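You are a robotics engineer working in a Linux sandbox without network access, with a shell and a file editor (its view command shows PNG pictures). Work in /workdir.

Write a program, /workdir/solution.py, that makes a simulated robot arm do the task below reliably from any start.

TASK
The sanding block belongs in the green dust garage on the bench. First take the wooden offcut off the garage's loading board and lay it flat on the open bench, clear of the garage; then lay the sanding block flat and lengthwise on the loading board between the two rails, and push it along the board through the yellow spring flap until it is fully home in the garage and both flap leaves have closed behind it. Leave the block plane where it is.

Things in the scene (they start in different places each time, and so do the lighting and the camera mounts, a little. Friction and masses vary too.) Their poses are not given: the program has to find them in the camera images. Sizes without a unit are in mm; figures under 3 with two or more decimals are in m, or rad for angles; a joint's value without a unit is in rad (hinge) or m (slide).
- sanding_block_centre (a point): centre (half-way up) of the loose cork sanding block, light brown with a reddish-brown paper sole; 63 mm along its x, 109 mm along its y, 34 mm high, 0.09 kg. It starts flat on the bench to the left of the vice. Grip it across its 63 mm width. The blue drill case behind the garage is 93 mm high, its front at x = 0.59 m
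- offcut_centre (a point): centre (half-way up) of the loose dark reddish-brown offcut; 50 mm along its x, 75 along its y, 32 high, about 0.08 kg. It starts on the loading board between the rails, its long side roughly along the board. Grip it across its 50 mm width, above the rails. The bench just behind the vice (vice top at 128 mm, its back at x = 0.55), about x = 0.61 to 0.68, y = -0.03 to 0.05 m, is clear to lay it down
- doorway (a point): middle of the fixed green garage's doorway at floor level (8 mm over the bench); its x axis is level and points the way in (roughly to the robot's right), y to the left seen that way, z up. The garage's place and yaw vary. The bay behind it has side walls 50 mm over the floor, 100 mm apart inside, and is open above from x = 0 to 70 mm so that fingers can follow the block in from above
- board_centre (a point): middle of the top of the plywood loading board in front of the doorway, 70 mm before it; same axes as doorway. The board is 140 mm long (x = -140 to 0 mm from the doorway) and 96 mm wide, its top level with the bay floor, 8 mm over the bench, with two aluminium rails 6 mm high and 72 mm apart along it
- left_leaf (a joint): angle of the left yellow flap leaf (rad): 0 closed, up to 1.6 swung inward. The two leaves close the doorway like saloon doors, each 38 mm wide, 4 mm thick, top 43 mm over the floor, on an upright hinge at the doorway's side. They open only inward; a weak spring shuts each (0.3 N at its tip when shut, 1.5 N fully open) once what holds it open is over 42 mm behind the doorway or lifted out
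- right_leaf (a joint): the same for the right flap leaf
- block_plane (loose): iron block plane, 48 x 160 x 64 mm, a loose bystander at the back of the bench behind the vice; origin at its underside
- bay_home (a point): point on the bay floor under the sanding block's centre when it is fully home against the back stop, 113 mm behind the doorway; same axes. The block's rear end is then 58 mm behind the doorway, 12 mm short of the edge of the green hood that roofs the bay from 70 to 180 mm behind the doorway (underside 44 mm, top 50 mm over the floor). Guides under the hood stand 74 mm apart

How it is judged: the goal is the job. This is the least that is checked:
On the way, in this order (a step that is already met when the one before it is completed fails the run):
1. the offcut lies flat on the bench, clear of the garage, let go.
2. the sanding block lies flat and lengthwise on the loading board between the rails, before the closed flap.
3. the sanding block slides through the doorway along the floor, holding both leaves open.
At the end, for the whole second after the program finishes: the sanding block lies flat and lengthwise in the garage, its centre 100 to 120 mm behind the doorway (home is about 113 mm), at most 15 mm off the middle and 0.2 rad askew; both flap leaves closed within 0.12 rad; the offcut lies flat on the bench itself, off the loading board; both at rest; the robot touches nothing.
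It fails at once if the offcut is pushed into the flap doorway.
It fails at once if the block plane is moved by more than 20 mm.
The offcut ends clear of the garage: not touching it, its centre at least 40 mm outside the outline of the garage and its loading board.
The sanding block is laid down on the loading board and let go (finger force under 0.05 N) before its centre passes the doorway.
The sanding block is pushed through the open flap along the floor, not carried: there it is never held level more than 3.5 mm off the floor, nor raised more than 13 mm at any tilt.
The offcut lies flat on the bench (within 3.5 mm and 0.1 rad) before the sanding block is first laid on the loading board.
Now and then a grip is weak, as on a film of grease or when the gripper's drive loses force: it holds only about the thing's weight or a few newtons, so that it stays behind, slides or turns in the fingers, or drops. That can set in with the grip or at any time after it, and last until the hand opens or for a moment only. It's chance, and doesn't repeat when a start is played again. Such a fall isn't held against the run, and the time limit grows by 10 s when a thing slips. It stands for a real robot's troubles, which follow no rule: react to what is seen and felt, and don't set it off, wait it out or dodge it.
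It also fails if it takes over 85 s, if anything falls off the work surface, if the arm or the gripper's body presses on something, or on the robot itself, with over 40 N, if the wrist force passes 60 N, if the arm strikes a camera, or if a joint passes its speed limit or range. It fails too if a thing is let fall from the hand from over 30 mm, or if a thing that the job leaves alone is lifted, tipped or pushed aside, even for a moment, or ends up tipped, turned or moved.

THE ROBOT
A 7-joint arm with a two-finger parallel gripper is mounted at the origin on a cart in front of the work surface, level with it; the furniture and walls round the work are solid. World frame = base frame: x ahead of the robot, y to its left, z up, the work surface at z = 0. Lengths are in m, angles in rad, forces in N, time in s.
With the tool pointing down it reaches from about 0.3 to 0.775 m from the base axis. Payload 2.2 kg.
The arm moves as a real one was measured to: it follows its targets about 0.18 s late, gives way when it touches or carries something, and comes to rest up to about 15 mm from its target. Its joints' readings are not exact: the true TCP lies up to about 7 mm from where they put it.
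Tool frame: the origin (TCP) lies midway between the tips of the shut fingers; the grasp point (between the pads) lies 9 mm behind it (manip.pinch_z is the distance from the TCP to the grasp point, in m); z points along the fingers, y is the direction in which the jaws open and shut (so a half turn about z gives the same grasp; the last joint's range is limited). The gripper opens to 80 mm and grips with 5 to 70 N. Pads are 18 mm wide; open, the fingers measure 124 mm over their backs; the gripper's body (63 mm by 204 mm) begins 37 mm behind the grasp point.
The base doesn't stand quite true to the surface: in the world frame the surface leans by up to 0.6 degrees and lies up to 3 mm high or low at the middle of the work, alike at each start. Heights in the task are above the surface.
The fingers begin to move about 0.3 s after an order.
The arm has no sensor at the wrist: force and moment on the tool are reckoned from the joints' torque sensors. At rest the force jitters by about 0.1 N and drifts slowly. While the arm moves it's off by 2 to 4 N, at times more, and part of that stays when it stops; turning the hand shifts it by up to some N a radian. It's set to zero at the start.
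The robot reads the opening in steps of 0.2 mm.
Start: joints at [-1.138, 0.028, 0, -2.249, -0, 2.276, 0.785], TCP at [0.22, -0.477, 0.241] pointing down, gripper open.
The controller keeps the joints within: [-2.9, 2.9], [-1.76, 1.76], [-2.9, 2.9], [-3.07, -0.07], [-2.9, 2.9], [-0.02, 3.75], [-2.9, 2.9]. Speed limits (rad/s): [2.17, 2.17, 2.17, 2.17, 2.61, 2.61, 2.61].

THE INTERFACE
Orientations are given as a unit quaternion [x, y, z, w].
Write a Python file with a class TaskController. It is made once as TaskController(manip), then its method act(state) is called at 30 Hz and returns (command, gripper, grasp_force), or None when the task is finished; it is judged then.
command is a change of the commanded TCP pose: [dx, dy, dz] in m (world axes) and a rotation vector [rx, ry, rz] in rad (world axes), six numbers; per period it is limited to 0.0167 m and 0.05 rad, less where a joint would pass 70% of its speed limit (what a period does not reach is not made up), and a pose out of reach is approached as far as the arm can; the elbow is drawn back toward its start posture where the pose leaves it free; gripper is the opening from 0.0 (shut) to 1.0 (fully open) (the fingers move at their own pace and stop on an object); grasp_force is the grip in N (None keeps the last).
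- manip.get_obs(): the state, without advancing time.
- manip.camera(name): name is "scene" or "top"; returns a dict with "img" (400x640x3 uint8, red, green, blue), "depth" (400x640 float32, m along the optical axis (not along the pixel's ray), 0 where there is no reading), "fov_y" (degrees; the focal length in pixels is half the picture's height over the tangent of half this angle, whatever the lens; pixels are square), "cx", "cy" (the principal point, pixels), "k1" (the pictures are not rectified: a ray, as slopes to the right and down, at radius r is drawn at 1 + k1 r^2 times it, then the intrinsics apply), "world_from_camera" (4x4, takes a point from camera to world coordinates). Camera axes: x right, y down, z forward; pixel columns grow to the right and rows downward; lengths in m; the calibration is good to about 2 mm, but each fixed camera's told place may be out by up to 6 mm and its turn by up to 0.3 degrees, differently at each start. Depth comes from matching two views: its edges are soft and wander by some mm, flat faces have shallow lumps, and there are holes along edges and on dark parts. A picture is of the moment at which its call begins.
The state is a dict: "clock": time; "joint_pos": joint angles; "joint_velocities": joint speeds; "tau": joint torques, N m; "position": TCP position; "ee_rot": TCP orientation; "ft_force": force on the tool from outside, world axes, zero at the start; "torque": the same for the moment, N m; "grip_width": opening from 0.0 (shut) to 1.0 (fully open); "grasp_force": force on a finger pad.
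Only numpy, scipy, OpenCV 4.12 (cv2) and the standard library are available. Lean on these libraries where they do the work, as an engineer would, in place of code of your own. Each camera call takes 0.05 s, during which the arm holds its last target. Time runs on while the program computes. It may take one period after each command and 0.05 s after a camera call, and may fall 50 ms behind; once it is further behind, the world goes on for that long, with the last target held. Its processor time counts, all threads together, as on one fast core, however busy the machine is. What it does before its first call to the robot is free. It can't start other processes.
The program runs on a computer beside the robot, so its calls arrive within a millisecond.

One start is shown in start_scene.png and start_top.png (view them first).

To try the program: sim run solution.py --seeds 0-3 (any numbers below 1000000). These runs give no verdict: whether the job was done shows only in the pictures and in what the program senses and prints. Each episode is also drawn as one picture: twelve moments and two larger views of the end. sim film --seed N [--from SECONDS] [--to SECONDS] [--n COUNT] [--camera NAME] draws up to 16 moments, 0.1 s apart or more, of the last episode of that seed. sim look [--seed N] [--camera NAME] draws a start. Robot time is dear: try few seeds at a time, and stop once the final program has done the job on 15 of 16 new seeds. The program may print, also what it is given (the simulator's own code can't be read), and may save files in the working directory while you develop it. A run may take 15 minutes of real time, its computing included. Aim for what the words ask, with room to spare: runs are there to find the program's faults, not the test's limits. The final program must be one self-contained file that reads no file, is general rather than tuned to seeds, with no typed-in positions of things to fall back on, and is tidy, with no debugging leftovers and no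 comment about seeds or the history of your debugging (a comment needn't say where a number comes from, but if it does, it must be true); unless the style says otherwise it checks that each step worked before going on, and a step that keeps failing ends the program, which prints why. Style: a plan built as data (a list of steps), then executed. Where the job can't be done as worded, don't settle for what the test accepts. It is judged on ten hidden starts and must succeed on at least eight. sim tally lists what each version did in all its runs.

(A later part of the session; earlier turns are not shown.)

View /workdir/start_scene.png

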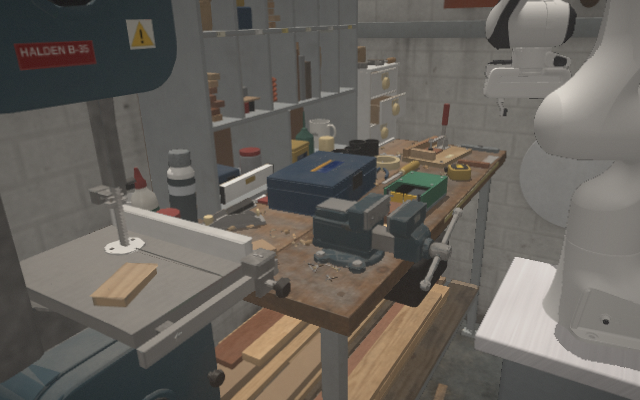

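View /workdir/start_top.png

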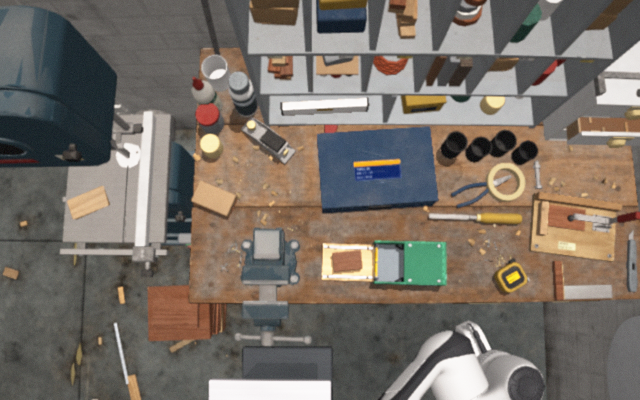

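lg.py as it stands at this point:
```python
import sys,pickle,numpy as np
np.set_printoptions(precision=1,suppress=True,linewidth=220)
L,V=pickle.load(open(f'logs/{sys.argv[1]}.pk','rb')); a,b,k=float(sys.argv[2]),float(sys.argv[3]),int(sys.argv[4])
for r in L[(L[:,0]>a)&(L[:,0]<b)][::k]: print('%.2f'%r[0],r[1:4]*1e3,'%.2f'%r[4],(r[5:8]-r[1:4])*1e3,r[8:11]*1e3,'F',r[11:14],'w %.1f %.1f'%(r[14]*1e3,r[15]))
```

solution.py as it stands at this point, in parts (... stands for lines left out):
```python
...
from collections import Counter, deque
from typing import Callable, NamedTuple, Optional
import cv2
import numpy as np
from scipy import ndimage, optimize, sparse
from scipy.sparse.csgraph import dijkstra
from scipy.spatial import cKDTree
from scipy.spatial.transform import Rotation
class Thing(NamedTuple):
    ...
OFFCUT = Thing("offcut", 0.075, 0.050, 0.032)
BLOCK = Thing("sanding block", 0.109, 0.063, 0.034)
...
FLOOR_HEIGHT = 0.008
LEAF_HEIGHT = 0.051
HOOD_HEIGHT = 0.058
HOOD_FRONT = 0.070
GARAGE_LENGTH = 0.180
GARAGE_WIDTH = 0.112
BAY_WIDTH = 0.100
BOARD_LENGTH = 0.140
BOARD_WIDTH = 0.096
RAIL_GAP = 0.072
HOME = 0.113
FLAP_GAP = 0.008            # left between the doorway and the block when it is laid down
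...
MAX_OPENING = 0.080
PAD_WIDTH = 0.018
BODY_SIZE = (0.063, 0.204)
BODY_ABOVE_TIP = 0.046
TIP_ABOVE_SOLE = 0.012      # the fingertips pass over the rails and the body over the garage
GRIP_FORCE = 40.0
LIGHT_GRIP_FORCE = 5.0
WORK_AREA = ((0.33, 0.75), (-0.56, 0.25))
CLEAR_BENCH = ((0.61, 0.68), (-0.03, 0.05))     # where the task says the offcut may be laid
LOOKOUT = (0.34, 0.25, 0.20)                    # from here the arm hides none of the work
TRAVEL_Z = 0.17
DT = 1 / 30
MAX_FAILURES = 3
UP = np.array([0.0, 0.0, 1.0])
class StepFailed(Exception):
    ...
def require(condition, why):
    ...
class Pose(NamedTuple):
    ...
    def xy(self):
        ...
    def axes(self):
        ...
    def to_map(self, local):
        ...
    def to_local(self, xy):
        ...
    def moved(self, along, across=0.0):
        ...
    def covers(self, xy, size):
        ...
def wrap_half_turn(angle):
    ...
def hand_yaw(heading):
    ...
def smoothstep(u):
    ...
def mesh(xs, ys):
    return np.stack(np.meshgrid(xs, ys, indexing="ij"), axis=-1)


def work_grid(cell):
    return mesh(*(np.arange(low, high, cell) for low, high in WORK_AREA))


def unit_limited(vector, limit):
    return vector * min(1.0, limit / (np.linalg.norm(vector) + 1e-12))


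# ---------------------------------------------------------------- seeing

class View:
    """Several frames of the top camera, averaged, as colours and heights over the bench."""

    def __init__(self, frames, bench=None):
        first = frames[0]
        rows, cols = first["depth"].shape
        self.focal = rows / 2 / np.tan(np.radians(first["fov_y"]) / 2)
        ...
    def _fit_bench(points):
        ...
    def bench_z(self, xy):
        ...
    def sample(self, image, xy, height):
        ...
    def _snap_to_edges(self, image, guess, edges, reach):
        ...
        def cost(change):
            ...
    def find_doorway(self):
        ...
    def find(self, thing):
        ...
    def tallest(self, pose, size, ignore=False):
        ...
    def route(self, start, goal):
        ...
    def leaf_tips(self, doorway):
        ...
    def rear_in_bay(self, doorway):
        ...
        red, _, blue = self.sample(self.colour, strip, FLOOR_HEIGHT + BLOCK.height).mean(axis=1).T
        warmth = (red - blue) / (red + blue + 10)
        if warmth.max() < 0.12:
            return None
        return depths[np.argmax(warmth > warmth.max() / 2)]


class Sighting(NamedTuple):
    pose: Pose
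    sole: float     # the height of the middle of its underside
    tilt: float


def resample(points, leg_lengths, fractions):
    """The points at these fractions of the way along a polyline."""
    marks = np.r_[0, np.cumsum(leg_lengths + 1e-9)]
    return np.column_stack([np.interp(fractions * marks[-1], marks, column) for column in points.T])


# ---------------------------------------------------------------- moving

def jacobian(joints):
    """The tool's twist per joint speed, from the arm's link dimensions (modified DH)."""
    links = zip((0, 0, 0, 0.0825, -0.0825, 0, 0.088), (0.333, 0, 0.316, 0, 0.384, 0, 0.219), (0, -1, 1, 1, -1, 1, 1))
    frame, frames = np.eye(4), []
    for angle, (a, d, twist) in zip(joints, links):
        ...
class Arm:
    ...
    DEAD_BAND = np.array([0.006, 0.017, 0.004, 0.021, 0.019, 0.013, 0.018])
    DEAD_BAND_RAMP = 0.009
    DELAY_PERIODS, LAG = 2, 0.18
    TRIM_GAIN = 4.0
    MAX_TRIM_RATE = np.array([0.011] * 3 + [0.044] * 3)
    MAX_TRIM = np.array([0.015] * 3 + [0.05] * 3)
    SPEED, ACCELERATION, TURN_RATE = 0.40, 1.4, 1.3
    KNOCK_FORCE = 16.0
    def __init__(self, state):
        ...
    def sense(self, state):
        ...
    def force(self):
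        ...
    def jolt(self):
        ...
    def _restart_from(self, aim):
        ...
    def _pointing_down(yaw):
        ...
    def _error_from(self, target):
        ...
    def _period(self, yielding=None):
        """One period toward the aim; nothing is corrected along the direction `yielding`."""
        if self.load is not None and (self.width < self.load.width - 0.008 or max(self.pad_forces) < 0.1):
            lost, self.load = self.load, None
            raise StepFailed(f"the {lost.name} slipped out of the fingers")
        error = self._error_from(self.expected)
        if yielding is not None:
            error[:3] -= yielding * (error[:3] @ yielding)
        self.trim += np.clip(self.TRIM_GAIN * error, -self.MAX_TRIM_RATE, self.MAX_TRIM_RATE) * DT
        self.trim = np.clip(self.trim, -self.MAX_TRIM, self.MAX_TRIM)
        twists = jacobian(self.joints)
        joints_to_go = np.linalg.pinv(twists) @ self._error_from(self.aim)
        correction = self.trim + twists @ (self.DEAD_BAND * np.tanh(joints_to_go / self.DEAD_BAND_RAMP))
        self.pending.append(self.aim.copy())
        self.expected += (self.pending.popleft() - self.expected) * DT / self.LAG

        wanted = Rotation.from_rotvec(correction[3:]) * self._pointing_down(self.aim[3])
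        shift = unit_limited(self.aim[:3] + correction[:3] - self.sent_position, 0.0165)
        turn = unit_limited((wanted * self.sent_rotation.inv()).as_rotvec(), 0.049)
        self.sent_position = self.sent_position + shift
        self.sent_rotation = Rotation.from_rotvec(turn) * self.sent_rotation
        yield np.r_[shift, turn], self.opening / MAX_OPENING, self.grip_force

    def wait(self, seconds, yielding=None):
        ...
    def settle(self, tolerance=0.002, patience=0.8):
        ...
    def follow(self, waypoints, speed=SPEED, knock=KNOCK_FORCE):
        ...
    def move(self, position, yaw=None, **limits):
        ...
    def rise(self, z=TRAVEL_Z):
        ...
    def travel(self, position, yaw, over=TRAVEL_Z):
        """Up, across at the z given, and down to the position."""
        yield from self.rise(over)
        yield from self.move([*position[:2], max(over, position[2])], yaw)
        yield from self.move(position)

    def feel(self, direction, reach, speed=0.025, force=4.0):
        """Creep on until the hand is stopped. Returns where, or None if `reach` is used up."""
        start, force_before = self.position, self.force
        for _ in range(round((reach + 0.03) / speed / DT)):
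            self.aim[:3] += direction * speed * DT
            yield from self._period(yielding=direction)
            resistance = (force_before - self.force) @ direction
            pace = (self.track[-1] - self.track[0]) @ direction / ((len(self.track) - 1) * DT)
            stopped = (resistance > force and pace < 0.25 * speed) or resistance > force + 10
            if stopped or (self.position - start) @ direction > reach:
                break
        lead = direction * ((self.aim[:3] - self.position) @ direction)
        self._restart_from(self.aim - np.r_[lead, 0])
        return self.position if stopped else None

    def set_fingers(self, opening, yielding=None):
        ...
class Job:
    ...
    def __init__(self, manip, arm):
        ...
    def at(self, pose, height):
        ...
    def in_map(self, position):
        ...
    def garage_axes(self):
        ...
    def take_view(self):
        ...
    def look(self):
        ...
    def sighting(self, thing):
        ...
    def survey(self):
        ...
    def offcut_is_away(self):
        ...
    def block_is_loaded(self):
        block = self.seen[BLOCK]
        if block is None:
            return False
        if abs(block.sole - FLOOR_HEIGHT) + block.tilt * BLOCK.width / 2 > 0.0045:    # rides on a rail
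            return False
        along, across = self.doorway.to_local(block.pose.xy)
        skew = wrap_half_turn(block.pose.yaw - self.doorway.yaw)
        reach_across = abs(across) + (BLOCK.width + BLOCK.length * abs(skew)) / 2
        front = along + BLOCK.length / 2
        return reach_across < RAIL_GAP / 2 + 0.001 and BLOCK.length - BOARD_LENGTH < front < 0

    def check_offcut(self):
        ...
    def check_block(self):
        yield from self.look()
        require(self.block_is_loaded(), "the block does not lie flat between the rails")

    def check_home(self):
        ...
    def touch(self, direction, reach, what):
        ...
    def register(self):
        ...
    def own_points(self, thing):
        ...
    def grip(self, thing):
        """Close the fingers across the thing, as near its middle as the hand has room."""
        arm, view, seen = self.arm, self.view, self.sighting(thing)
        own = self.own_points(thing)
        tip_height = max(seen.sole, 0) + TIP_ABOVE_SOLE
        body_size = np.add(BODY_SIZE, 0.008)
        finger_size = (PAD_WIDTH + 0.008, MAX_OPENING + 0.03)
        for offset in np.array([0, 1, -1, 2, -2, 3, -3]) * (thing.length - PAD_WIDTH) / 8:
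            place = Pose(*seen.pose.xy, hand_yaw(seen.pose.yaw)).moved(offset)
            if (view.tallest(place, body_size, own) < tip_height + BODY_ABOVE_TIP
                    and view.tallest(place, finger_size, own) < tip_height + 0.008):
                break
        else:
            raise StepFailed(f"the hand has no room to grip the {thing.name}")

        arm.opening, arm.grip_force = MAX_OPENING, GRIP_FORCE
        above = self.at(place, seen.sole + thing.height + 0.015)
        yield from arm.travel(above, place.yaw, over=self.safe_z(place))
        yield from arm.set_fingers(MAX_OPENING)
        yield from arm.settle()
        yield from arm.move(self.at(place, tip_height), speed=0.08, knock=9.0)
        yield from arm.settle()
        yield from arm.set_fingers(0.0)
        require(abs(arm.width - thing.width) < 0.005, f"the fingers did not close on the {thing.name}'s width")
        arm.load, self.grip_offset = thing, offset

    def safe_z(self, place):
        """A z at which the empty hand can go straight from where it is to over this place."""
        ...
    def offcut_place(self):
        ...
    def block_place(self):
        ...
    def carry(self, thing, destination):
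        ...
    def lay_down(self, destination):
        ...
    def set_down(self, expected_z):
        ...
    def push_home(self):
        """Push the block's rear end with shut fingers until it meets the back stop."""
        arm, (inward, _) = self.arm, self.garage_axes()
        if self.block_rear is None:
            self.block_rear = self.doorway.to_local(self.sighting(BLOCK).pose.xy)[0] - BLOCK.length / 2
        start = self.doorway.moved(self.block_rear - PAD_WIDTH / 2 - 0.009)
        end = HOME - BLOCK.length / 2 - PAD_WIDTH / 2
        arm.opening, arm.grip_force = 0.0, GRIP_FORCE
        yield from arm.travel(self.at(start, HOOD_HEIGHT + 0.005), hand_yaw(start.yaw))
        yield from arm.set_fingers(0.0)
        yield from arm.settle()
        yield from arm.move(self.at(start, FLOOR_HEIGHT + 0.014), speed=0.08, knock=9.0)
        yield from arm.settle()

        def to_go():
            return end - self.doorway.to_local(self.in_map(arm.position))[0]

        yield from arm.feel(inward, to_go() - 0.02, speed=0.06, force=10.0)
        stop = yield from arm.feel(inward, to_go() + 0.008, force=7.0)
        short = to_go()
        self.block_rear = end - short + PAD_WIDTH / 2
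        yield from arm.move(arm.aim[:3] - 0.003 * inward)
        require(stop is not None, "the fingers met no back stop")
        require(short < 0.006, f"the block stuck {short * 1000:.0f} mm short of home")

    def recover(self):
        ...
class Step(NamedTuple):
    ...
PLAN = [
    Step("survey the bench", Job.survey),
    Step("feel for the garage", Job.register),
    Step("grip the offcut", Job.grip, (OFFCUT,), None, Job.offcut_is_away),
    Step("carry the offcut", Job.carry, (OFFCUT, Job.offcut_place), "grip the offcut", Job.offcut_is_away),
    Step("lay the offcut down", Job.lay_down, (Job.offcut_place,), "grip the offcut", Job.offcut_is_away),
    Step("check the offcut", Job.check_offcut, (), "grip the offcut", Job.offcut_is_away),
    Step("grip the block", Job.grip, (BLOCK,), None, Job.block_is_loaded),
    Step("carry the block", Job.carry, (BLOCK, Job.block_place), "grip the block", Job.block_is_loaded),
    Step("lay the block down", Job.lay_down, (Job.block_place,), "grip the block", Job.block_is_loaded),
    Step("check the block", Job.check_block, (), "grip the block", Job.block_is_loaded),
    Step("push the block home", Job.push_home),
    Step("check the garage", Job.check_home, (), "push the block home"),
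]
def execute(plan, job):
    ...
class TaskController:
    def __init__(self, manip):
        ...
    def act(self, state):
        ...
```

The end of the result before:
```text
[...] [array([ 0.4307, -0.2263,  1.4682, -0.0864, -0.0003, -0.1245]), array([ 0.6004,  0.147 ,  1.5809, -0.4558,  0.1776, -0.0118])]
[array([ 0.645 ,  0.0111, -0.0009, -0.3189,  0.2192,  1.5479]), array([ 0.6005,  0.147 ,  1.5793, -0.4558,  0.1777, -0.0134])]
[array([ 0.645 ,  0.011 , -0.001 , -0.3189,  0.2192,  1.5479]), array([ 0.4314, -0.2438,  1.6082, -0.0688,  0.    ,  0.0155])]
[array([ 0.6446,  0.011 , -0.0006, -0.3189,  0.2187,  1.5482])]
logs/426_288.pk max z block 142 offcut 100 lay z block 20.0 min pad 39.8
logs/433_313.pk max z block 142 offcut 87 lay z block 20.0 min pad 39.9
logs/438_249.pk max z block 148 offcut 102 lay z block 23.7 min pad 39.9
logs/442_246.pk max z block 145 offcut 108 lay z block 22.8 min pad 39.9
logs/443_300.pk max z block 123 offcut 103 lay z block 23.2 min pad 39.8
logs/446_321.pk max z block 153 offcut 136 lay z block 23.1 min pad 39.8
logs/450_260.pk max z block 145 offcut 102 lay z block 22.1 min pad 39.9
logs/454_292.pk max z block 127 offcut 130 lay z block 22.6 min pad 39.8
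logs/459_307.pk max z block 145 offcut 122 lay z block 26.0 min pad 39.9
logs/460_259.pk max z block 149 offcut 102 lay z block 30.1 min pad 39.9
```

```bash
cd /workdir; python3 lg.py 460_259 30.8 38.2 3; echo; python3 lg.py 459_307 34.2 37.8 3; sim film --seed 13 --from 31 --to 38 --n 12
```

```text
30.82 [634.7 151.1  12. ] 1.82 [2.  0.7 1.9] [ 2.1 -5.9 -0.7] F [ 9.6 -0.4  0.5] w 80.0 0.0
30.93 [634.7 151.1  12. ] 1.82 [1.1 0.4 1.5] [ 1.  -1.3 -0.7] F [ 9.5 -1.4 -0. ] w 76.6 0.0
31.02 [634.7 151.1  12. ] 1.82 [0.2 0.2 1.1] [ 0.1  2.5 -0.8] F [ 8.9 -0.9  0.7] w 67.7 0.1
31.12 [634.7 151.1  12. ] 1.82 [0.3 0.1 1.1] [ 0.2  2.6 -0.7] F [ 8.6 -0.7  1.2] w 62.6 39.9
31.23 [634.7 151.1  12.7] 1.82 [0.3 0.1 0.5] [ 0.2  2.6 -0.7] F [ 8.8 -0.8  1. ] w 62.6 39.9
31.46 [634.7 151.1  21.4] 1.82 [ 0.3  0.1 -8.2] [ 0.2  2.6 -0.7] F [ 8.8 -1.   1. ] w 62.6 39.9
31.56 [634.7 151.1  35.5] 1.82 [  0.5   0.2 -21.8] [ 0.4  2.  -0.7] F [ 8.9 -0.7 -0.4] w 62.6 39.9
31.66 [634.7 151.1  49.7] 1.82 [  0.5   0.2 -32. ] [-0.3  5.1 -0.7] F [10.2 -1.6 -2. ] w 62.6 39.9
31.76 [634.7 151.1  58.4] 1.82 [  1.6   0.5 -30.4] [-0.6  7.2 -0.7] F [ 8.1 -2.  -1.7] w 62.6 39.9
31.86 [635.  150.1  59.2] 1.82 [  3.2   2.  -16.6] [ 0.   5.5 -0.6] F [ 8.1 -1.7 -0. ] w 62.6 39.9
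31.96 [636.5 144.9  60. ] 1.82 [ 2.5  7.4 -4. ] [ 1.1  1.5 -0.5] F [10.6 -2.1  0.6] w 62.6 39.9
32.06 [638.1 135.7  62.4] 1.82 [ 1.2 14.7  1.1] [ 2.6 -4.6  3. ] F [ 9.3 -0.5  1.5] w 62.6 39.9
32.16 [638.6 122.9  67. ] 1.82 [ 0.3 21.  -2.1] [ 2.4 -3.6  5.7] F [ 8.9 -0.1  0.1] w 62.6 39.9
32.26 [638.8 106.9  72.8] 1.82 [-0.5 25.8 -9.6] [1.2 1.9 4.3] F [10.4  0.6  0.3] w 62.6 39.9
32.36 [638.8  87.7  77.9] 1.82 [ -0.3  30.8 -14.5] [0.7 4.9 1.3] F [9.  1.5 0.1] w 62.6 39.9
32.46 [638.8  65.1  79.8] 1.82 [  0.3  37.2 -13.1] [ 0.8  4.3 -1.1] F [ 8.4  0.8 -1.1] w 62.6 39.9
32.56 [638.8  40.3  80. ] 1.82 [ 0.9 43.5 -8. ] [ 0.6  1.4 -2.4] F [ 8.4  0.2 -0.7] w 62.6 39.9
32.66 [638.6  13.7  80.2] 1.82 [ 1.3 48.7 -3.1] [-0.3 -1.3 -3.3] F [ 7.5  0.5 -0.2] w 62.6 39.9
32.76 [636.  -11.7  88.1] 1.82 [ 3.4 50.1 -7.5] [ 0.  -2.  -4.9] F [ 8.1 -1.5 -1.1] w 62.6 39.9
32.86 [627.3 -32.2 106.5] 1.82 [ 10.6  44.6 -24.1] [ 0.7 -0.9 -6.2] F [10.5  1.1  1.5] w 62.6 39.9
32.96 [613.5 -50.3 125.3] 1.82 [ 20.2  36.9 -38.7] [-1.2  4.4 -5.6] F [ 8.2 -0.  -1.4] w 62.6 39.9
33.06 [597.  -67.4 142. ] 1.81 [ 29.8  31.9 -44.4] [-2.4  9.4  5. ] F [10.  -1.1  0.3] w 62.6 39.9
33.16 [575.2 -87.  143.1] 1.78 [ 41.7  33.6 -27.4] [-1.6 10.1 39.8] F [ 9.3 -1.3 -2.8] w 62.8 9.2
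33.26 [ 553.1 -105.   140.6] 1.73 [51.  35.7 -5.5] [ 2.3 -0.1 78.5] F [7.9 0.7 0.9] w 62.6 40.0
33.36 [ 535.6 -120.3  128.3] 1.68 [49.4 34.4 18.6] [ 7.2 -5.  93.4] F [ 9.9 -1.3  0.2] w 62.6 40.0
33.46 [ 522.5 -132.9  109.6] 1.64 [39.1 29.5 37.7] [10.3 -5.9 87. ] F [8.3 0.1 1.7] w 62.6 40.0
33.56 [ 509.9 -145.6   93.4] 1.60 [28.7 26.8 42. ] [ 9.6 -3.7 84.6] F [ 8.5 -2.1  1.8] w 62.6 40.0
33.66 [ 497.9 -158.5   80.5] 1.57 [17.6 29.4 31.5] [12.4 13.1 83.9] F [ 7.9 -1.9  0.2] w 62.6 40.0
33.76 [ 487.3 -170.9   72.1] 1.54 [ 8.5 33.5 13.7] [14.8 26.3 76.6] F [ 7.6 -1.3 -0.3] w 62.6 40.0
33.86 [ 477.6 -183.2   74.6] 1.53 [ 3.8 36.5 -8.9] [11.9 30.4 65.7] F [ 6.7 -0.8  0.4] w 62.6 40.0
33.96 [ 470.1 -192.9   76.5] 1.52 [  3.9  34.3 -18.4] [ 3.8 20.4 49.7] F [ 5.9  1.7 -3.3] w 62.6 40.0
34.06 [ 464.8 -199.3   76.8] 1.51 [ 10.2  26.7 -11.6] [-5.3 -2.  30.6] F [ 9.1 -0.4 -2.4] w 62.6 40.0
34.16 [ 462.3 -202.3   76.9] 1.51 [12.2 17.2 -1.8] [-10.4 -18.1  17.6] F [ 5.6 -0.3 -0.4] w 62.6 40.0
34.26 [ 462.1 -202.6   74.2] 1.51 [7.3 9.2 6.1] [ -9.2 -19.7  10.2] F [7.7 0.2 0.9] w 62.6 40.0
34.36 [ 462.1 -202.6   63.3] 1.51 [ 3.   5.2 17.4] [ -6.1 -14.1   8.1] F [ 6.5 -0.5  0.8] w 62.6 40.0
34.46 [ 462.1 -202.6   50.2] 1.51 [ 1.5  4.7 27.5] [ -4.7 -10.1   9.2] F [ 5.5 -2.6  0.2] w 62.6 40.0
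34.56 [ 462.1 -202.6   41.6] 1.51 [ 1.9  6.5 29.6] [ -5.  -11.6  11.8] F [ 7.7 -1.6  1.7] w 62.6 40.0
34.66 [ 462.1 -202.6   40.9] 1.51 [ 1.1  8.7 19.5] [-3.9 -9.9 12.5] F [7.9 0.1 0.5] w 62.6 40.0
34.76 [ 462.1 -202.6   40.9] 1.51 [-0.7  9.2  8.3] [-2.5 -3.8 11.5] F [ 7.9 -1.5 -2.1] w 62.6 40.0
34.86 [ 462.1 -202.6   40.9] 1.51 [-2.1  7.6  1.2] [-0.9  3.5  8.4] F [ 9.  -0.4 -0.5] w 62.6 40.0
34.96 [ 462.1 -202.6   40.9] 1.51 [-2.4  5.5 -1.8] [0.1 6.9 4.5] F [ 7.5 -0.5 -0.4] w 62.6 40.0
35.06 [ 462.1 -202.6   40.9] 1.51 [-1.   3.6 -1.1] [-0.5  3.7  1.9] F [ 7.5 -0.5 -2.4] w 62.6 40.0
35.16 [ 462.1 -202.6   40.9] 1.51 [1.7 2.2 0.5] [-1.7 -1.7  0.8] F [ 7.9 -0.9 -1. ] w 62.6 40.0
35.26 [ 462.1 -202.6   40.9] 1.51 [2.  2.  0.7] [-0.8 -2.1  0. ] F [ 7.2 -1.5 -1. ] w 62.6 40.0
35.36 [ 462.1 -202.6   40.9] 1.51 [1.  2.  0.3] [ 1.8  1.4 -1.3] F [ 7.9 -2.1  0.1] w 62.6 40.0
35.46 [ 462.1 -202.6   39.2] 1.51 [0.6 1.5 1.9] [ 2.6  1.9 -2.9] F [ 8.6 -1.6 -0.2] w 62.6 40.0
35.56 [ 462.1 -202.6   36.7] 1.51 [0.3 1.1 4.3] [ 3.2  1.8 -4.1] F [ 8.  -0.3  0.8] w 62.6 40.0
35.66 [ 462.1 -202.6   34.2] 1.51 [-0.3  1.2  5.7] [ 4.8  3.5 -4.8] F [ 8.9 -1.5  0.7] w 62.6 40.0
35.76 [ 462.1 -202.6   31.7] 1.51 [-1.4  1.7  5.7] [ 6.7  6.8 -4.6] F [ 7.8 -0.2  0.4] w 62.6 40.0
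35.86 [ 462.1 -202.6   29.2] 1.51 [-1.6  1.8  5.7] [ 6.1  5.7 -3.9] F [ 7.4 -2.1  0.1] w 62.6 40.0
35.96 [ 462.1 -202.6   26.7] 1.51 [-1.1  1.5  6.1] [ 3.9  1.3 -3.7] F [ 8.4 -3.5  0.3] w 62.6 40.0
36.06 [ 462.1 -202.6   24.2] 1.51 [-0.5  1.   6.8] [ 1.4 -3.1 -3.5] F [ 7.8 -3.1 -0.6] w 62.6 40.0
36.16 [ 462.1 -202.6   21.7] 1.51 [0.1 0.6 8.7] [-0.1 -6.  -1.9] F [ 7.4 -1.1  4. ] w 62.6 40.0
36.26 [ 462.1 -202.6   19.2] 1.51 [ 0.9  0.4 11.3] [-0.3 -7.1 -0.8] F [ 8.3 -0.4  2.8] w 62.6 40.0
36.36 [ 462.1 -202.6   30.1] 1.51 [1.2 0.1 0. ] [-0.1 -7.1 -0.6] F [7.8 0.2 5.1] w 62.6 40.0
36.46 [ 462.1 -202.6   30.1] 1.51 [ 1.1 -0.5 -1.4] [-0.4 -6.   0.2] F [10.3 -2.  -1.8] w 62.8 5.0
36.56 [ 462.1 -202.6   30.1] 1.51 [ 0.6 -0.3 -1.2] [-0.3 -2.5  4.5] F [ 9.4 -1.8 -1.7] w 62.8 5.0
36.66 [ 462.1 -202.6   30.1] 1.51 [ 0.1  0.  -1.2] [0.7 0.3 5.6] F [ 8.3 -2.  -1.7] w 62.8 5.0
36.76 [ 462.1 -202.6   29.3] 1.51 [-0.1 -0.1 -0.4] [0.9 0.6 5.2] F [ 7.9 -2.1 -1.2] w 62.8 5.0
36.86 [ 462.1 -202.6   26.8] 1.51 [-0.2 -0.4  2.1] [0.9 0.5 4.6] F [ 7.9 -1.4 -1.3] w 62.8 5.0
36.96 [ 462.1 -202.6   24.3] 1.51 [-0.4 -0.7  4.6] [0.9 0.6 3.9] F [ 8.2 -1.1 -1.9] w 62.8 5.0
37.06 [ 462.1 -202.6   21.8] 1.51 [-0.7 -0.8  6.6] [1.2 1.5 3.4] F [ 7.2 -1.8  0.7] w 62.8 5.0
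37.16 [ 462.1 -202.6   19.3] 1.51 [-1.2 -0.8  8.2] [1.9 2.5 3.1] F [ 6.5 -2.5  0.9] w 62.8 5.0
37.26 [ 462.1 -202.6   16.8] 1.51 [-0.9 -0.9 10.2] [1.4 0.8 2.9] F [ 4.5 -2.2  4.6] w 62.8 5.0
37.36 [ 462.1 -202.6   27. ] 1.51 [-0.2 -0.9 -0. ] [ 0.3 -2.4  3.2] F [ 5.  -1.3  5. ] w 62.8 5.0
37.46 [ 462.1 -202.6   27. ] 1.51 [-0.1 -0.9 -0. ] [-0.5 -2.3  4.4] F [ 6.5 -1.   1.9] w 62.8 5.0
37.56 [ 462.1 -202.6   27. ] 1.51 [-0.1 -0.8 -0. ] [-1.2 -1.9  3.9] F [ 5.8 -1.2  2.4] w 62.8 5.0
37.66 [ 462.1 -202.6   27. ] 1.51 [ 0.  -0.4 -0. ] [-1.  -1.9  2.3] F [ 5.7 -0.9  1.7] w 66.2 0.0
37.76 [ 462.1 -202.6   27. ] 1.51 [ 0.4  0.4 -0.1] [-0.5 -1.9  2.6] F [ 5.3 -1.3 -0.8] w 75.2 0.0
37.86 [ 462.1 -202.6   29.8] 1.51 [ 0.5  0.9 -2.9] [-0.6 -1.4  4.1] F [ 4.6 -1.6 -0.6] w 79.3 0.0
37.96 [ 462.1 -202.6   43. ] 1.51 [  0.4   0.8 -16. ] [-0.7 -0.8  3.9] F [ 4.9 -0.9 -0.9] w 80.0 0.0
38.06 [ 462.1 -202.6   64.1] 1.51 [ -0.2   0.9 -34.2] [1.6 4.3 3.4] F [ 6.2 -1.2 -0.4] w 80.0 0.0
38.16 [ 462.1 -202.6   89.6] 1.51 [ -0.2   1.4 -51. ] [ 5.1 12.6  5. ] F [ 7.4 -2.1 -3.9] w 80.0 0.0

34.22 [ 466.1 -251.6   54.7] 1.49 [-3.1  8.6 22.3] [1.5 1.2 5.8] F [ 3.3 -3.8  1.5] w 62.6 39.9
34.32 [ 466.1 -251.6   44.5] 1.49 [-1.7 10.5 26.1] [ 1.9 -2.5  6.2] F [ 3.7 -1.5  2.4] w 62.6 39.9
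34.42 [ 466.1 -251.6   42. ] 1.49 [-0.6 11.5 18.4] [ 2.1 -4.6  5.2] F [ 2.7 -2.1 -0.7] w 62.6 39.9
34.52 [ 466.1 -251.6   42. ] 1.49 [-0.4 10.7  7. ] [ 1.3 -2.4  4.6] F [ 3.6 -1.9 -2.3] w 62.6 39.9
34.62 [ 466.1 -251.6   42. ] 1.49 [-0.7  9.1 -1.3] [1.7 2.6 2.6] F [ 3.7 -2.3 -0.8] w 62.6 39.9
34.72 [ 466.1 -251.6   42. ] 1.49 [-0.8  7.7 -5. ] [3.  6.6 0.7] F [ 2.6 -2.5 -1.6] w 62.6 39.9
34.82 [ 466.1 -251.6   42. ] 1.49 [ 1.7  5.7 -3.2] [ 0.5  1.4 -0.6] F [ 3.1 -2.  -0.3] w 62.6 39.9
34.92 [ 466.1 -251.6   42. ] 1.49 [ 4.4  3.9 -0.1] [-2.3 -5.7 -1.5] F [ 2.2 -0.7  0.8] w 62.6 39.9
35.02 [ 466.1 -251.6   42. ] 1.49 [3.6 3.6 0.1] [-0.2 -3.2 -2. ] F [ 2.8 -2.2  0.4] w 62.6 39.9
35.12 [ 466.1 -251.6   42. ] 1.49 [ 1.6  3.3 -0.5] [ 3.7  2.7 -2.2] F [ 3.2 -2.1 -1.3] w 62.6 39.9
35.22 [ 466.1 -251.6   41.2] 1.49 [1.  2.2 0.2] [ 4.2  2.8 -2.5] F [ 2.7 -2.9 -0. ] w 62.6 39.9
35.32 [ 466.1 -251.6   38.7] 1.49 [0.5 1.4 2.7] [ 4.4  2.7 -3.4] F [ 2.3 -2.7 -0.5] w 62.6 39.9
35.42 [ 466.1 -251.6   36.2] 1.49 [0.1 1.2 4.7] [ 5.3  3.5 -4.3] F [ 1.4 -2.3  0.7] w 62.6 39.9
35.52 [ 466.1 -251.6   33.7] 1.49 [-0.9  1.8  4.7] [ 7.2  6.5 -4.2] F [ 4.  -2.3  0.7] w 62.6 39.9
35.62 [ 466.1 -251.6   31.2] 1.49 [-1.3  2.   4. ] [ 6.8  6.1 -3.5] F [ 4.4 -2.6  0. ] w 62.6 39.9
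35.72 [ 466.1 -251.6   28.7] 1.49 [-1.   1.6  3.7] [ 3.8  2.5 -2.5] F [ 4.6 -2.6 -0.4] w 62.6 39.9
35.82 [ 466.1 -251.6   26.2] 1.49 [-0.5  1.   4.2] [ 0.4 -2.  -1.7] F [ 3.3 -1.4  1. ] w 62.6 39.9
35.92 [ 466.1 -251.6   23.7] 1.49 [-0.5  0.5  5.1] [-1.  -4.1 -1.7] F [ 3.1 -1.9  1. ] w 62.6 39.9
36.02 [ 466.1 -251.6   21.2] 1.49 [-1.2  0.6  5.8] [-0.2 -2.8 -1.5] F [ 3.4 -2.6  0.6] w 62.6 39.9
36.12 [ 466.1 -251.6   18.7] 1.49 [-1.2  0.6  7.1] [-0.6 -3.  -0.5] F [ 2.8 -1.5  5.6] w 62.6 39.9
36.22 [ 466.1 -251.6   26. ] 1.49 [-0.1 -0.  -0.2] [-1.9 -5.5  0.2] F [ 2.9 -1.4  1.9] w 62.8 5.0
36.32 [ 466.1 -251.6   26. ] 1.49 [ 0.6 -0.4 -0.4] [-2.6 -6.4  1. ] F [ 2.2 -2.5  1.7] w 62.8 5.0
36.42 [ 466.1 -251.6   26. ] 1.49 [ 0.7 -0.4 -0.3] [-3.  -5.9  2.8] F [ 2.1 -3.   2. ] w 62.8 5.0
36.52 [ 466.1 -251.6   26. ] 1.49 [ 0.2 -0.  -0.6] [-1.5 -3.3  3.1] F [ 1.3 -3.2  1.6] w 62.8 5.0
36.62 [ 466.1 -251.6   24.4] 1.49 [0.1 0.  1. ] [-0.9 -2.7  3. ] F [ 0.9 -2.7  2.3] w 62.8 5.0
36.72 [ 466.1 -251.6   21.9] 1.49 [0.  0.  3.5] [-0.6 -2.7  2.9] F [ 1.1 -3.1  2.3] w 62.8 5.0
36.82 [ 466.1 -251.6   19.4] 1.49 [0. 0. 6.] [-0.3 -2.8  3.1] F [ 0.8 -2.5  4.3] w 62.8 5.0
36.92 [ 466.1 -251.6   16.9] 1.49 [-0.   0.   8.4] [ 0.  -2.9  3.1] F [ 0.3 -2.5  5.8] w 62.8 5.0
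37.02 [ 466.1 -251.6   25.3] 1.49 [ 0.2 -0.1  0. ] [ 0.1 -3.1  3.2] F [ 0.1 -2.4  7. ] w 62.8 5.0
37.12 [ 466.1 -251.6   25.3] 1.49 [ 0.6 -0.4  0.1] [-0.2 -3.4  3.7] F [ 1.8 -2.7  2.9] w 62.8 5.0
37.22 [ 466.1 -251.6   25.3] 1.49 [ 0.4 -0.4  0.1] [-0.1 -1.7  5.6] F [ 1.4 -2.4  4.2] w 62.8 5.0
37.32 [ 466.1 -251.6   25.3] 1.49 [ 0.4 -0.4  0.1] [ 0.  -1.4  5.9] F [ 1.7 -2.2  4.3] w 62.8 5.0
37.42 [ 466.1 -251.6   25.3] 1.49 [-0.3 -0.1 -0.2] [1.7 1.5 5.6] F [ 2.2 -1.5  1. ] w 69.1 0.0
37.52 [ 466.1 -251.6   25.3] 1.49 [-0.6 -0.2 -0.3] [2.4 2.6 4.5] F [ 2.3 -2.   1.1] w 77.6 0.0
37.62 [ 466.1 -251.6   31.5] 1.49 [-0.7 -0.2 -6.6] [2.3 2.7 3. ] F [ 2.1 -2.3  0.9] w 79.8 0.0
37.72 [ 466.1 -251.6   47.9] 1.49 [ -0.5  -0.3 -22.4] [1.6 2.8 3. ] F [ 1.8 -1.4 -0.6] w 80.0 0.0
picture: /workdir/pics/part_0_13.png
```

```bash
cd /workdir; python3 - <<'E'
s=open('solution.py').read()
def R(a,b):
    global s
    assert a in s,a
    s=s.replace(a,b)
blk='''class Sighting(NamedTuple):
    pose: Pose
    sole: float     # the height of the middle of its underside
    tilt: float


'''
R(blk,''); R("class View:",blk+"class View:")
a=s.index("def resample("); b=s.index("# ---------------------------------------------------------------- moving")
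f=s[a:b]; s=s[:a]+s[b:]; R("def unit_limited(",f+"def unit_limited(")
s=s.replace("unit_limited","capped")
R("""max(over, position[2])], yaw)
        yield from self.move(position)""","""max(over, position[2])], yaw)
        if position[2] < over:
            yield from self.settle(tolerance=0.008, patience=0.5)
            yield from self.move(position)""")
R("start, force_before = self.position, self.force\n","start, force_before, stopped = self.position, self.force, False\n")
R("""        yield from arm.set_fingers(0.0)
        require(abs(arm.width - thing.width) < 0.005, f"the fingers did not close on the {thing.name}'s width")
""","""        yield from arm.set_fingers(0.0)
        if arm.pad_forces[-1] < GRIP_FORCE / 2:     # the grip feels weak: take hold afresh
            yield from arm.set_fingers(MAX_OPENING)
            yield from arm.set_fingers(0.0)
        require(abs(arm.width - thing.width) < 0.005, f"the fingers did not close on the {thing.name}'s width")
""")
R("""        require(self.block_is_loaded(), "the block does not lie flat between the rails")
""","""        if self.block_is_loaded():
            return
        miss = self.doorway.to_local(self.sighting(BLOCK).pose.xy)[1]
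        if abs(miss) < 0.012:       # aim that much to the other side next time
            self.map_to_arm -= miss * self.garage_axes()[1]
        raise StepFailed("the block does not lie flat between the rails")
""")
R("RAIL_GAP / 2 + 0.001","RAIL_GAP / 2 + 0.002")
R("""        if self.block_rear is None:
            self.block_rear""","""        if self.block_is_loaded():      # else an earlier push has felt where it is
            self.block_rear""")
open('solution.py','w').write(s)
E
cat > inj.py <<'E'

_carry=Job.carry; _I={'t':None,'done':set()}
def _c(job,thing,dest):
    key=round(job.doorway.y*1e3)
    for name,delay in INJ.get(min(INJ,key=lambda k:abs(k-key)),[]):
        if name in thing.name and name not in _I['done']: _I['done'].add(name); _I['t']=_T[0]+delay; print('INJECT',name,delay)
    yield from _carry(job,thing,dest)
PLAN=[_st(Step(s.name,_c,s.args,s.retry_from,s.skip_if)) if 'carry' in s.name else s for s in PLAN]
_a3=TaskController.act
def _a4(s,st):
    r=_a3(s,st)
    if r is not None and _I['t'] is not None and _I['t']<st['clock']<_I['t']+.25: r=(r[0],1.0,r[2])
    return r
TaskController.act=_a4
INJ={-321:[('offcut',-.1),('block',.7)],-246:[('offcut',1.0),('block',2.6)],-300:[('block',1.4)],-313:[('offcut',1.7),('block',2.0)]}
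E
cat solution.py tail.py inj.py > devi.py; sim run devi.py --seeds 0-3 | grep -v -e 'feel [0-9]' -e survey -e setdown
```

```text
seed 0: ran (68.0 s, 2.02 s of it while the program computed)
  peaks (forces smoothed over 0.04 s; joint_speed as a share of its limit): {'wrist_N': 10.02, 'joint_speed': 0.51}
  printed:
       see offcut [ 443.2 -258.2] 1.780 sole 7.6 tilt 0.032
       see sanding block [651.8 156.8] 1.715 sole 0.8 tilt 0.048
    14.2 feel for the garage ok w 0.5 f 0.0 err [-1.8 -5.8  1.4] m2a [-0.8 -6.1  1.4] [  445.6  -321.2 -1532.5]
    17.5 grip the offcut ok w 49.5 f 40.0 err [ 1.2 -1.   0.3] off 0.0
    INJECT offcut -0.1
    21.5 carry the offcut ok w 49.2 f 40.0 err [-1.6 -4.1 16.3]
    24.4 lay the offcut down ok w 78.8 f 0.0 err [-0.3 -0.  -0.2]
       see offcut [648.3   8.3] 0.010 sole -0.5 tilt 0.051 loc [-321.5  215.1] skew 1.543
       see sanding block [651.9 157.3] 1.721 sole 0.6 tilt 0.065 loc [-470.3  224.4] skew 0.112
    28.3 check the offcut ok w 80.0 f 0.0 err [ 0.2 -3.1  0.6]
    32.8 grip the block ok w 62.6 f 40.0 err [1.6 0.5 1.6] off 0.0
    INJECT block 0.7
    'carry the block' failed: the sanding block slipped out of the fingers
       see offcut [648.3   8.2] 0.009 sole -0.8 tilt 0.051 loc [-321.5  215.1] skew 1.541
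       see sanding block [636.4 123.8] 1.655 sole 0.2 tilt 0.015 loc [-437.4  207.7] skew 0.046
    42.7 grip the block ok w 62.6 f 40.0 err [1.7 0.4 1.5] off 0.0
    46.3 carry the block ok w 62.6 f 39.9 err [ 2.2 10.2 23.1]
    48.8 lay the block down ok w 78.8 f 0.0 err [ 0.4 -0.4  0.1]
       see offcut [648.2   8.2] 0.006 sole -0.2 tilt 0.063 loc [-321.4  215. ] skew 1.538
       see sanding block [ 442.7 -255.1] 1.580 sole 7.7 tilt 0.015 loc [-66.2  -0.4] skew -0.030
    52.8 check the block ok w 80.0 f 0.0 err [-0.1 -3.5  0.8]
    62.0 push the block home ok w 0.5 f 0.1 err [-0.5 -2.5  0.1] rear 58.4
       see offcut [647.9   8.2] 0.011 sole -0.3 tilt 0.065 loc [-321.5  214.7] skew 1.543
       rear 0.054500000000000035 [0. 0.]
    66.4 check the garage ok w 0.5 f 0.0 err [-0.2 -3.   0.6]
    Done: the block is home and the flap is shut.
    tag 446_321
    jumps [(11.4, 11), (48.1, 11), (6.4, 10), (13.8, 10)]
seed 1: ran (77.28 s, 2.48 s of it while the program computed)
  peaks (forces smoothed over 0.04 s; joint_speed as a share of its limit): {'wrist_N': 13.85, 'joint_speed': 0.45}
  printed:
       see offcut [ 430.5 -167.9] 1.635 sole 6.9 tilt 0.029
       see sanding block [561.2 157.8] 1.584 sole 0.1 tilt 0.022
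    13.6 feel for the garage ok w 0.5 f 0.0 err [-1.3 -7.7 -1.5] m2a [  6.5 -11.3   4.1] [  441.6  -246.3 -1460.7]
    17.0 grip the offcut ok w 49.5 f 39.9 err [ 1.7 -0.8 -0.3] off 0.0
    INJECT offcut 1.0
    'carry the offcut' failed: the offcut slipped out of the fingers
       see offcut [ 503.9 -112.1] 1.696 sole -0.9 tilt 0.077 loc [-126.6   76.7] skew 0.016
       see sanding block [561.3 157.9] 1.585 sole -0.2 tilt 0.033 loc [-388.6  163.4] skew -0.096
    27.1 grip the offcut ok w 49.5 f 40.3 err [-1.1 -1.6  1.1] off 0.007124999999999999
    30.8 carry the offcut ok w 49.5 f 39.9 err [-0.4 -0.5 16.3]
    33.4 lay the offcut down ok w 78.8 f 0.0 err [ 0.1 -0.3 -0.4]
       see offcut [638.7   9.7] 3.110 sole -1.7 tilt 0.065 loc [-232.8  224.1] skew 1.429
       see sanding block [561.2 157.9] 1.589 sole -0.4 tilt 0.023 loc [-388.6  163.3] skew -0.092
    37.3 check the offcut ok w 80.0 f 0.0 err [ 0.4 -2.8  0.5]
    42.0 grip the block ok w 62.6 f 39.9 err [1.4 0.5 0.8] off 0.0
    INJECT block 2.6
    'carry the block' failed: the sanding block slipped out of the fingers
       see offcut [638.2   9.1] 3.142 sole -2.3 tilt 0.060 loc [-232.2  223.5] skew 1.461
       see sanding block [ 439.8 -178.5] 1.661 sole 7.3 tilt 0.019 loc [-67.5   5.6] skew -0.019
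    54.3 grip the block ok w 62.6 f 39.9 err [-0.4 -1.   0.3] off 0.0
    55.7 carry the block ok w 62.6 f 25.2 err [-0.7 -2.  20.4]
    58.5 lay the block down ok w 78.8 f 0.0 err [-3.7 -0.7  0.7]
       see offcut [638.2  10. ] 3.113 sole -2.0 tilt 0.052 loc [-233.1  223.6] skew 1.432
       see sanding block [ 437.4 -182.8] 1.668 sole 7.7 tilt 0.018 loc [-63.5   2.9] skew -0.013
    62.3 check the block ok w 80.0 f 0.0 err [ 0.  -3.9  0.5]
    71.5 push the block home ok w 0.5 f 0.6 err [ 0.  -2.5 -0.2] rear 58.9
       see offcut [638.6   9.9] 3.113 sole -2.4 tilt 0.066 loc [-232.9  224. ] skew 1.432
       rear 0.054500000000000035 [0. 0.]
    75.7 check the garage ok w 0.5 f 0.0 err [-0.3 -3.   0.5]
    Done: the block is home and the flap is shut.
    tag 442_246
    jumps [(58.5, 22), (27.1, 14), (70.9, 13), (27.0, 13)]
seed 2: ran (40.55 s, 2.25 s of it while the program computed)
  peaks (forces smoothed over 0.04 s; joint_speed as a share of its limit): {'wrist_N': 8.25, 'joint_speed': 0.53}
  printed:
       see offcut [ 449.6 -236.2] 1.319 sole 7.3 tilt 0.042
       see sanding block [517.1 159.1] 1.302 sole 0.7 tilt 0.058
    12.9 feel for the garage ok w 0.5 f 0.0 err [-3.8 -6.8 -0.6] m2a [-2.3 -6.7 -1.2] [  442.5  -300.2 -1671.5]
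    16.6 grip the offcut ok w 49.5 f 39.9 err [ 0.9 -0.7 -0.1] off 0.0
    19.9 carry the offcut ok w 49.5 f 39.9 err [ 0.9 -4.4 19.6]
    22.7 lay the offcut down ok w 78.8 f 0.0 err [ 0.5 -0.2 -0.2]
       see offcut [647.8   9.5] 0.031 sole 0.0 tilt 0.054 loc [-328.8  173.1] skew -1.439
       see sanding block [517.1 159.4] 1.297 sole 0.3 tilt 0.054 loc [-464.8   28. ] skew -0.173
    26.6 check the offcut ok w 80.0 f 0.0 err [ 0.2 -2.9  0.7]
    30.8 grip the block ok w 62.6 f 39.9 err [1.6 0.5 0.7] off 0.0
    INJECT block 1.4
    'carry the block' failed: the sanding block slipped out of the fingers
       see offcut [673.  -3.] 2.947 sole 0.2 tilt 0.071 loc [-318.9  199.5] skew 1.477
       see sanding block [585.7  51. ] 1.990 sole 1.3 tilt 0.043 loc [-363.9  107.2] skew 0.520
    'grip the block' failed: the hand has no room to grip the sanding block
       see offcut [673.3  -3. ] 2.952 sole -0.4 tilt 0.070 loc [-319.   199.7] skew 1.482
       see sanding block [585.8  51. ] 1.993 sole 0.7 tilt 0.054 loc [-363.9  107.3] skew 0.523
    'grip the block' failed: the hand has no room to grip the sanding block
       see offcut [673.1  -3. ] 2.947 sole 0.1 tilt 0.065 loc [-318.9  199.6] skew 1.477
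       see sanding block [585.8  51. ] 1.997 sole 1.0 tilt 0.076 loc [-363.9  107.3] skew 0.527
    'grip the block' failed: the hand has no room to grip the sanding block
       see offcut [672.9  -3. ] 2.946 sole 0.3 tilt 0.060 loc [-318.9  199.4] skew 1.476
       see sanding block [585.8  51. ] 1.989 sole 1.0 tilt 0.059 loc [-363.8  107.2] skew 0.519
    Giving up: 'grip the block' keeps failing: the hand has no room to grip the sanding block
    tag 443_300
    jumps [(5.8, 11), (5.8, 10), (5.7, 10), (5.6, 9)]
seed 3: ran (38.09 s, 2.23 s of it while the program computed)
  peaks (forces smoothed over 0.04 s; joint_speed as a share of its limit): {'wrist_N': 9.36, 'joint_speed': 0.52}
  printed:
       see offcut [ 430.6 -226.3] 1.466 sole 8.0 tilt 0.023
       see sanding block [600.2 147. ] 1.585 sole 0.6 tilt 0.023
    12.8 feel for the garage ok w 0.5 f 0.0 err [-2.2 -6.9 -0.5] m2a [ 1.9  1.1 -0.7] [  432.8  -312.6 -1548.3]
    16.1 grip the offcut ok w 49.5 f 39.9 err [ 1.6 -1.   0. ] off 0.0
    INJECT offcut 1.7
    'carry the offcut' failed: the offcut slipped out of the fingers
       see offcut [578.2 -61.8] 0.614 sole -1.2 tilt 0.063 loc [-247.5  151.1] skew -0.980
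       see sanding block [600.4 147.1] 1.583 sole 0.2 tilt 0.021 loc [-455.8  178. ] skew -0.011
    27.1 grip the block ok w 62.6 f 40.0 err [1.1 0.4 1.3] off 0.0
    INJECT block 2.0
    'carry the block' failed: the sanding block slipped out of the fingers
       see offcut [578.3 -61.7] 0.613 sole -1.0 tilt 0.086 loc [-247.5  151.2] skew -0.980
       see sanding block [ 498. -154.] 1.685 sole 6.9 tilt 0.267 loc [-157.1   68.8] skew 0.091
    'grip the block' failed: the hand has no room to grip the sanding block
       see offcut [578.3 -61.8] 0.612 sole -1.0 tilt 0.055 loc [-247.5  151.1] skew -0.981
       see sanding block [ 498.1 -154. ] 1.685 sole 6.9 tilt 0.273 loc [-157.1   68.9] skew 0.092
    'grip the block' failed: the hand has no room to grip the sanding block
       see offcut [578.2 -61.8] 0.615 sole -1.0 tilt 0.100 loc [-247.5  151.1] skew -0.978
       see sanding block [ 498.1 -153.9] 1.685 sole 6.6 tilt 0.281 loc [-157.2   68.9] skew 0.091
    'grip the block' failed: the hand has no room to grip the sanding block
       see offcut [578.3 -61.8] 0.613 sole -1.3 tilt 0.069 loc [-247.5  151.2] skew -0.980
       see sanding block [ 498.1 -153.9] 1.685 sole 6.9 tilt 0.270 loc [-157.2   68.9] skew 0.092
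    Giving up: 'grip the block' keeps failing: the hand has no room to grip the sanding block
    tag 433_313
    jumps [(5.6, 13), (12.1, 12), (5.9, 12), (5.9, 11)]
seed 0 drawn, picture: /workdir/pics/film_24_0.png
seed 1 drawn, picture: /workdir/pics/film_24_1.png
seed 2 drawn, picture: /workdir/pics/film_24_2.png
seed 3 drawn, picture: /workdir/pics/film_24_3.png
4 run
```

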